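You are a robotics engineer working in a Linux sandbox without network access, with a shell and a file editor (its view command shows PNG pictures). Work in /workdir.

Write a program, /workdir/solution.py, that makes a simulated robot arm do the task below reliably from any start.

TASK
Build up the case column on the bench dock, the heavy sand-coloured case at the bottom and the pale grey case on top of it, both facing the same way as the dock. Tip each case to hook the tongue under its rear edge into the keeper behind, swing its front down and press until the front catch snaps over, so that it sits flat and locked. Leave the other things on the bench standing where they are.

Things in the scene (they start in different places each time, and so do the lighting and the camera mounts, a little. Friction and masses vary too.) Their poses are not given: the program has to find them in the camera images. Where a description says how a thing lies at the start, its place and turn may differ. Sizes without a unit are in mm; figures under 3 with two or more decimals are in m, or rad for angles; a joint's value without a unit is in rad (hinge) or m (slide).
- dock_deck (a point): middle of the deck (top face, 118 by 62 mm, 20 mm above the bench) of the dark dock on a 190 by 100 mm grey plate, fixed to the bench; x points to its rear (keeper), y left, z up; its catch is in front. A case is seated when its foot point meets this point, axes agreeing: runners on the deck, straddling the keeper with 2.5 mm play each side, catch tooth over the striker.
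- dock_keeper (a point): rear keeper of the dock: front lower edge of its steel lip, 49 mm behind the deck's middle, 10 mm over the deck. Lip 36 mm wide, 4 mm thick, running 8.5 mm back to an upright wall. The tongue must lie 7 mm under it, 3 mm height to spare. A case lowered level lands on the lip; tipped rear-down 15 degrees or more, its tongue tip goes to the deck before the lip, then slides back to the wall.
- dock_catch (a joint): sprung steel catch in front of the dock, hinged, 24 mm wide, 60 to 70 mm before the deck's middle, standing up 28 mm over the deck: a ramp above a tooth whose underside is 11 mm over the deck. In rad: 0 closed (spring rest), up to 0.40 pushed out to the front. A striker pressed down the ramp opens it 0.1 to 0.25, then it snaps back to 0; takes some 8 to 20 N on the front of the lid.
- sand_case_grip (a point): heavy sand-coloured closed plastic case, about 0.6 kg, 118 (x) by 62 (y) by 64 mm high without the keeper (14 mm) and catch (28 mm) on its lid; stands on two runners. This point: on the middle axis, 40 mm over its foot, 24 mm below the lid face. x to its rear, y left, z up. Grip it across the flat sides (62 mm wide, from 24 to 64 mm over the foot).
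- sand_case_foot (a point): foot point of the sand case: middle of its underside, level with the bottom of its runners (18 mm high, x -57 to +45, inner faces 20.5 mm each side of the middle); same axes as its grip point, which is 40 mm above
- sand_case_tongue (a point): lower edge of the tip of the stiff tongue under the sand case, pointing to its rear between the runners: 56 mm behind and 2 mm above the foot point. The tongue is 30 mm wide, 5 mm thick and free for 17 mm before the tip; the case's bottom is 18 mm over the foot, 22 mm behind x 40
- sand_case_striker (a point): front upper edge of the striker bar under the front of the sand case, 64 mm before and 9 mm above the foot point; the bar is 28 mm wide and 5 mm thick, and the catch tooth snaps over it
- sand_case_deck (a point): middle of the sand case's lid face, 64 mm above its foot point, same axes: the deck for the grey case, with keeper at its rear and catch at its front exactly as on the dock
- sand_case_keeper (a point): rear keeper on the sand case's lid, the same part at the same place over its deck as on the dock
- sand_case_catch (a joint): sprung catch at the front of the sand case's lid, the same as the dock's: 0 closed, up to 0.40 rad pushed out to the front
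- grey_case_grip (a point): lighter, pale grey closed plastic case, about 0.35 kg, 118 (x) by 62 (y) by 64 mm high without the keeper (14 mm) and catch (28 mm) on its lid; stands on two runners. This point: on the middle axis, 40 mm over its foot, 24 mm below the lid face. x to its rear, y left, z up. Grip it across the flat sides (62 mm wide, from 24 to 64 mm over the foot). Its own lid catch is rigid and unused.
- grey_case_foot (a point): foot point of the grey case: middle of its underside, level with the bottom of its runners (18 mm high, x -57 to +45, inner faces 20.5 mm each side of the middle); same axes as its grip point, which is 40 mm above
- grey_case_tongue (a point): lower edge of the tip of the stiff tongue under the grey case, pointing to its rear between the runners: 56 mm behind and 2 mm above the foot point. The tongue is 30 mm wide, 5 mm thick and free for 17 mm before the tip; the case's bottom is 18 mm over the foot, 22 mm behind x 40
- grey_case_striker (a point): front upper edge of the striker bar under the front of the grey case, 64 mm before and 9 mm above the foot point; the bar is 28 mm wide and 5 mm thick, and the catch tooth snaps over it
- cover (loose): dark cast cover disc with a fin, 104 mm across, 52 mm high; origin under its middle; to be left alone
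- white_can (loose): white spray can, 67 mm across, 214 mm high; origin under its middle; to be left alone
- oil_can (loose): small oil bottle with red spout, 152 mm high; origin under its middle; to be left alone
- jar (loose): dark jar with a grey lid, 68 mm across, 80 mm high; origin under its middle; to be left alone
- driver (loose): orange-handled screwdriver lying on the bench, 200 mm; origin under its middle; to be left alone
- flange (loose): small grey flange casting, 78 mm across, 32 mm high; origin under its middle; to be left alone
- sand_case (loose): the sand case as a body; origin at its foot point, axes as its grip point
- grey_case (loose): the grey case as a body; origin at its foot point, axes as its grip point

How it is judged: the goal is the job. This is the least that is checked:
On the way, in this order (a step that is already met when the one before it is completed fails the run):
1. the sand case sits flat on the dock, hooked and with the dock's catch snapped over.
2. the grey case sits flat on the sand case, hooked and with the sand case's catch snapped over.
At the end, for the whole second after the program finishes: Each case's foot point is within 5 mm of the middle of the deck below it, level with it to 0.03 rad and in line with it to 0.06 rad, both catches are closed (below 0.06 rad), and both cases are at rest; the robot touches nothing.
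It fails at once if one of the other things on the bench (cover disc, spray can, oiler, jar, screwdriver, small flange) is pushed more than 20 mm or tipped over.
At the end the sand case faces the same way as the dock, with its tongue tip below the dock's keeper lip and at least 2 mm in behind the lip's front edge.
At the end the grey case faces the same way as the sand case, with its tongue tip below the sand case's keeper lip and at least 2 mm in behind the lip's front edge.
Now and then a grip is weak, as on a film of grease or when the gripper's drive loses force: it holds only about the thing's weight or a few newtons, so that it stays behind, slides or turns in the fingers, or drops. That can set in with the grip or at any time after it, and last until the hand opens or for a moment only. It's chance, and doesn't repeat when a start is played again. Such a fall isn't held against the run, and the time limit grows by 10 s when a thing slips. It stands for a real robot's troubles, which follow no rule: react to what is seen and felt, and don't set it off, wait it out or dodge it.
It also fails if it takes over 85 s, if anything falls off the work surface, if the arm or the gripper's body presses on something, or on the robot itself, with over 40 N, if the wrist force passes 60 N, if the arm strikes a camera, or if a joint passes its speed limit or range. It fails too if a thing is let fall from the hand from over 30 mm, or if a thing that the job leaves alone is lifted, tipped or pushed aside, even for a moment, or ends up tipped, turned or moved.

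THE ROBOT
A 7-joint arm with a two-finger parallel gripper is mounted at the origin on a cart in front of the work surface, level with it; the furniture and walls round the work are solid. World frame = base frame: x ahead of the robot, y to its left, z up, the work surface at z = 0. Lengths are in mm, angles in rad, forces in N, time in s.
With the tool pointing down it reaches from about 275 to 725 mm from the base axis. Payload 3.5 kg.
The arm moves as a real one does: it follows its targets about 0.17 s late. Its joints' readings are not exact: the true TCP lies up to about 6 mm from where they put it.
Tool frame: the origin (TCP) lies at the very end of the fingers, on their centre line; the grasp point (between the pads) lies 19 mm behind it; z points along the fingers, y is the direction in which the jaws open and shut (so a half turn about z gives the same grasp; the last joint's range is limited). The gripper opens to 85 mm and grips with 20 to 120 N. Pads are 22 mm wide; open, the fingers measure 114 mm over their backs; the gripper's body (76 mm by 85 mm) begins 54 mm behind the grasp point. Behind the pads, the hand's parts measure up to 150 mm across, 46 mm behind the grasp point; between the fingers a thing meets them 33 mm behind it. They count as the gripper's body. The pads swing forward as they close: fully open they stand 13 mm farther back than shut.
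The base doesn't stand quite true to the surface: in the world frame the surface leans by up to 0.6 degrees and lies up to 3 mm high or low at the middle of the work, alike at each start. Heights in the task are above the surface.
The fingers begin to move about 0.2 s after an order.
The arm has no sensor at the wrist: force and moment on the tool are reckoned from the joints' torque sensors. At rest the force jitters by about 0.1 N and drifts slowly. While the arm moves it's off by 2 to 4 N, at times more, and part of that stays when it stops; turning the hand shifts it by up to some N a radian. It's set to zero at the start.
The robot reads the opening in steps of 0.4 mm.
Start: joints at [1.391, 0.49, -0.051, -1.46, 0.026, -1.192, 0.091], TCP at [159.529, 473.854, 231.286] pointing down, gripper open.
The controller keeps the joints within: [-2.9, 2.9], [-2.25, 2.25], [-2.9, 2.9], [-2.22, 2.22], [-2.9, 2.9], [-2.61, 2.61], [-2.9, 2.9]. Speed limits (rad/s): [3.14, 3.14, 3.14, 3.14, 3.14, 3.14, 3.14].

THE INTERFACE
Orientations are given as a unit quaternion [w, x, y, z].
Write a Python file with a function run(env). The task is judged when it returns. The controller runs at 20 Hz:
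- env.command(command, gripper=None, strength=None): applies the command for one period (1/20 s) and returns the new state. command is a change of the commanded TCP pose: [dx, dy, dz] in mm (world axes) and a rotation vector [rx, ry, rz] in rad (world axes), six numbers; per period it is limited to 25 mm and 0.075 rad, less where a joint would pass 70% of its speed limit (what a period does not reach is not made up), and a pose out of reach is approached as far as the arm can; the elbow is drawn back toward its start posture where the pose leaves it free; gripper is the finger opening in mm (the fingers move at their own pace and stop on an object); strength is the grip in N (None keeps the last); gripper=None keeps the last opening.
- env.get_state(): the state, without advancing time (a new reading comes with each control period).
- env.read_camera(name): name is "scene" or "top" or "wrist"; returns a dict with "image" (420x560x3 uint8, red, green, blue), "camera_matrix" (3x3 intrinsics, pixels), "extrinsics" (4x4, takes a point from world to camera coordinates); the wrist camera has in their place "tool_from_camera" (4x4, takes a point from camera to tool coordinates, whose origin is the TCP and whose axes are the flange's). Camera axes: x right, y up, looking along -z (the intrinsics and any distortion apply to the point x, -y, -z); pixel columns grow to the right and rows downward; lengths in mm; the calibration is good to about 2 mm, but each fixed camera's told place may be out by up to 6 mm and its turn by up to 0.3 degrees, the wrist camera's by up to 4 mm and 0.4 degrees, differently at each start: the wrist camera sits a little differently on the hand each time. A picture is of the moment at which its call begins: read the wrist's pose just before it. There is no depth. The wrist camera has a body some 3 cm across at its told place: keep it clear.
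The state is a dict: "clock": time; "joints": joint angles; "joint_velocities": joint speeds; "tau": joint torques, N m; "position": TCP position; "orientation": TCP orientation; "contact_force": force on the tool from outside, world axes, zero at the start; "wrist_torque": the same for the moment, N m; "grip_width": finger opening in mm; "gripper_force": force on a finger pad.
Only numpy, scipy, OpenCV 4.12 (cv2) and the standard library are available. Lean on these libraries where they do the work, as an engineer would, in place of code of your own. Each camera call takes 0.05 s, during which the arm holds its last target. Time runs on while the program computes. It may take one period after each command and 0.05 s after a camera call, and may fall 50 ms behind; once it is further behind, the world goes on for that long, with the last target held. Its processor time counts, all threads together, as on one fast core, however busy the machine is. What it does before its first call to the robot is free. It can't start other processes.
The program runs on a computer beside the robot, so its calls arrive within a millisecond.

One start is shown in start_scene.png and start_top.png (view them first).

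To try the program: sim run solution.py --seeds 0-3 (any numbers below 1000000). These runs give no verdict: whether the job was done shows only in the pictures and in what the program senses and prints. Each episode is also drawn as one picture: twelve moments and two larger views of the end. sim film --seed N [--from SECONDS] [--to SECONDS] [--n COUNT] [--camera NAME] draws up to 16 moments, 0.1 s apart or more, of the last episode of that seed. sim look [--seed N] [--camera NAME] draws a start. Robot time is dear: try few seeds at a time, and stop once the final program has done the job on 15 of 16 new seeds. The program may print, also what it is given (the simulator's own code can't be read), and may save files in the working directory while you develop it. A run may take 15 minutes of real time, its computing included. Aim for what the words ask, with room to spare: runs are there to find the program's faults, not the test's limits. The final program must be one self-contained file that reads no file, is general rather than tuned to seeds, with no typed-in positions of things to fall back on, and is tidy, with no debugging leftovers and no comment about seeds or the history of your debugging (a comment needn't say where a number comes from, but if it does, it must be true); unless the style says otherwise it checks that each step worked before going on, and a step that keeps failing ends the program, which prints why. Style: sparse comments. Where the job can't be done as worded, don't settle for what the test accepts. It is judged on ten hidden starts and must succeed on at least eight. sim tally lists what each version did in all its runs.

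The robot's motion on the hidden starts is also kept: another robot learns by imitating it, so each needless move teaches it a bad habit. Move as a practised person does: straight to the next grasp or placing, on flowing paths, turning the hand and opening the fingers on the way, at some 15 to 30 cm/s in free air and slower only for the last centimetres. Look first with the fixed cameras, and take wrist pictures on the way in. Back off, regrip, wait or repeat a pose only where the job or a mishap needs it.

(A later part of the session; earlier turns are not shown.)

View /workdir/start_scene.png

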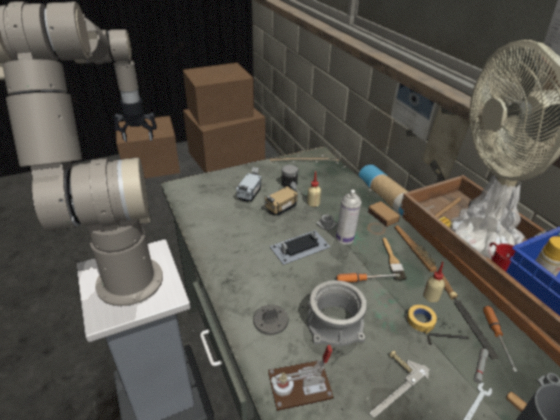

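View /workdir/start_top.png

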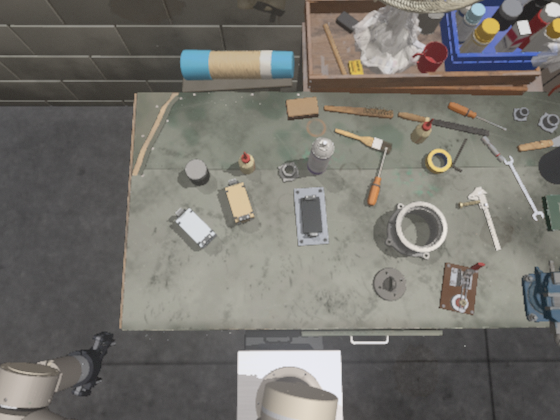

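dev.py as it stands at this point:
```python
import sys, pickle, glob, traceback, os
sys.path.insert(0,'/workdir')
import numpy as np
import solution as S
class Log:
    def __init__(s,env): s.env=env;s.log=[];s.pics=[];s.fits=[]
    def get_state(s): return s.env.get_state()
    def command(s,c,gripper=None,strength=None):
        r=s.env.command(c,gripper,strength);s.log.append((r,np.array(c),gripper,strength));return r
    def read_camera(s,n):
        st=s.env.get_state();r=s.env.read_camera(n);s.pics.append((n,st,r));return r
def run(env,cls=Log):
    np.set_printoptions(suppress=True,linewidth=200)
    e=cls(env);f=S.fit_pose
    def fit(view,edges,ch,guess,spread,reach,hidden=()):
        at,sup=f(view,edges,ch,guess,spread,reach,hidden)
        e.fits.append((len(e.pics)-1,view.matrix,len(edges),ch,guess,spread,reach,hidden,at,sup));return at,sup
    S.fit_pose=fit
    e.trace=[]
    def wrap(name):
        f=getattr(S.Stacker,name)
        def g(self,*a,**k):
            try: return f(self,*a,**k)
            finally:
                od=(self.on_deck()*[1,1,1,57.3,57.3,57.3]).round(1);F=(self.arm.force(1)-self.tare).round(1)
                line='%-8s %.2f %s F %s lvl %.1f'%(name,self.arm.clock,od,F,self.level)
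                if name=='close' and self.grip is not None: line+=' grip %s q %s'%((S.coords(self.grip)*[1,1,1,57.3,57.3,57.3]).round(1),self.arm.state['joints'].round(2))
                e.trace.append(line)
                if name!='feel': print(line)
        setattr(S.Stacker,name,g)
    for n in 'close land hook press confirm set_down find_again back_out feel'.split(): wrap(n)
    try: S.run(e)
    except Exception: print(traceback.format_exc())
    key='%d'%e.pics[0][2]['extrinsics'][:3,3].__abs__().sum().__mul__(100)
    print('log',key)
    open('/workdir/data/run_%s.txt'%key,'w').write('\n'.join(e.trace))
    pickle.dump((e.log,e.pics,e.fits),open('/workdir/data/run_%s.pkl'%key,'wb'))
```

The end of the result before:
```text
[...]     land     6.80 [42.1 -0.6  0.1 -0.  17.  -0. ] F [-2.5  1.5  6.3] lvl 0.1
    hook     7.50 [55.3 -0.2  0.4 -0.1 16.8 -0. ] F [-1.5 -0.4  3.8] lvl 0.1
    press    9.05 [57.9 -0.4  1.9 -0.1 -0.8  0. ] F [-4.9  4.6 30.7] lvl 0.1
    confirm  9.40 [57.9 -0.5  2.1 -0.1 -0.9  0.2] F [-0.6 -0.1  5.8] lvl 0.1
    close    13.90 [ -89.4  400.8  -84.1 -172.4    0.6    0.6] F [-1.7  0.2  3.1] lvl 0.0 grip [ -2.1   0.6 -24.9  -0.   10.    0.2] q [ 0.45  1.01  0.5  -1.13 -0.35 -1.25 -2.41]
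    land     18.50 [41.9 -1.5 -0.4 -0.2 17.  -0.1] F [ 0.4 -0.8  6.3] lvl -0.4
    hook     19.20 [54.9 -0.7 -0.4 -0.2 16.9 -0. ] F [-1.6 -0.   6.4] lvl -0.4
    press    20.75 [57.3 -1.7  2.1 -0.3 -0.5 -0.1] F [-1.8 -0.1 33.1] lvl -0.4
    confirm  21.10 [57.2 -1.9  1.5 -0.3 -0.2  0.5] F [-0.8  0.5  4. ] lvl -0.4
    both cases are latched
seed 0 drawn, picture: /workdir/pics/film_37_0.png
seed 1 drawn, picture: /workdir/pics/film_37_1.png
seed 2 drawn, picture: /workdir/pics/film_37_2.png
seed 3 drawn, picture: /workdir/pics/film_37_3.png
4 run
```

View /workdir/pics/film_37_2.png

```bash
cd /workdir; sed -i "s/e.pics\[0\]\[2\]\['extr/e.pics[1][2]['extr/" dev.py; sim film --seed 2 --from 12 --to 21 --n 16 --camera wrist; ls -t pics | head -2
```

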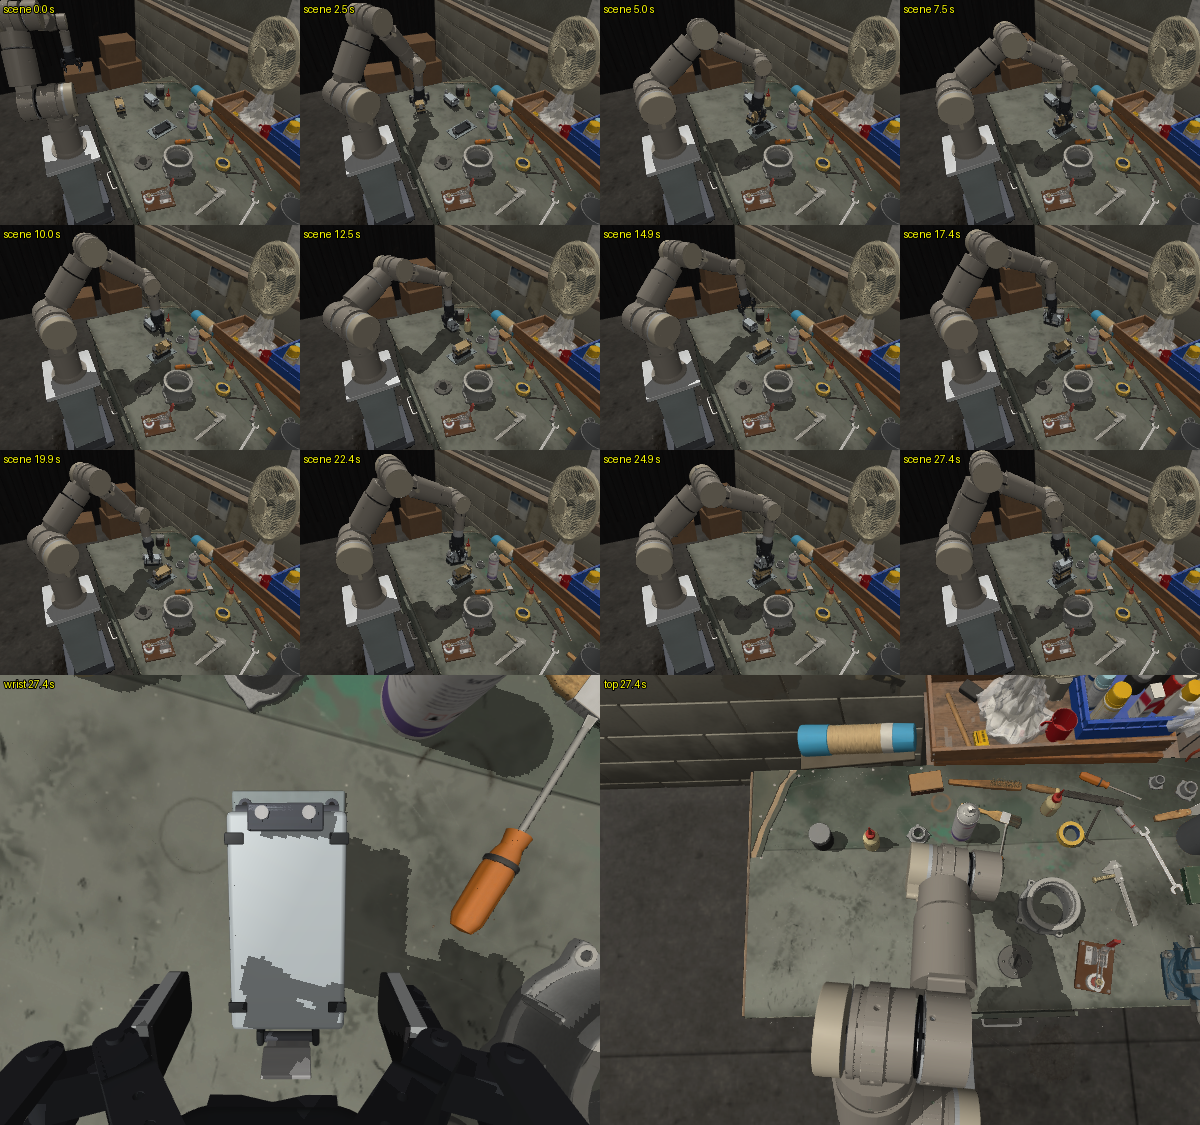

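```text
picture: /workdir/pics/part_0_2.png
part_0_2.png
film_37_3.png
```

View /workdir/pics/part_0_2.png

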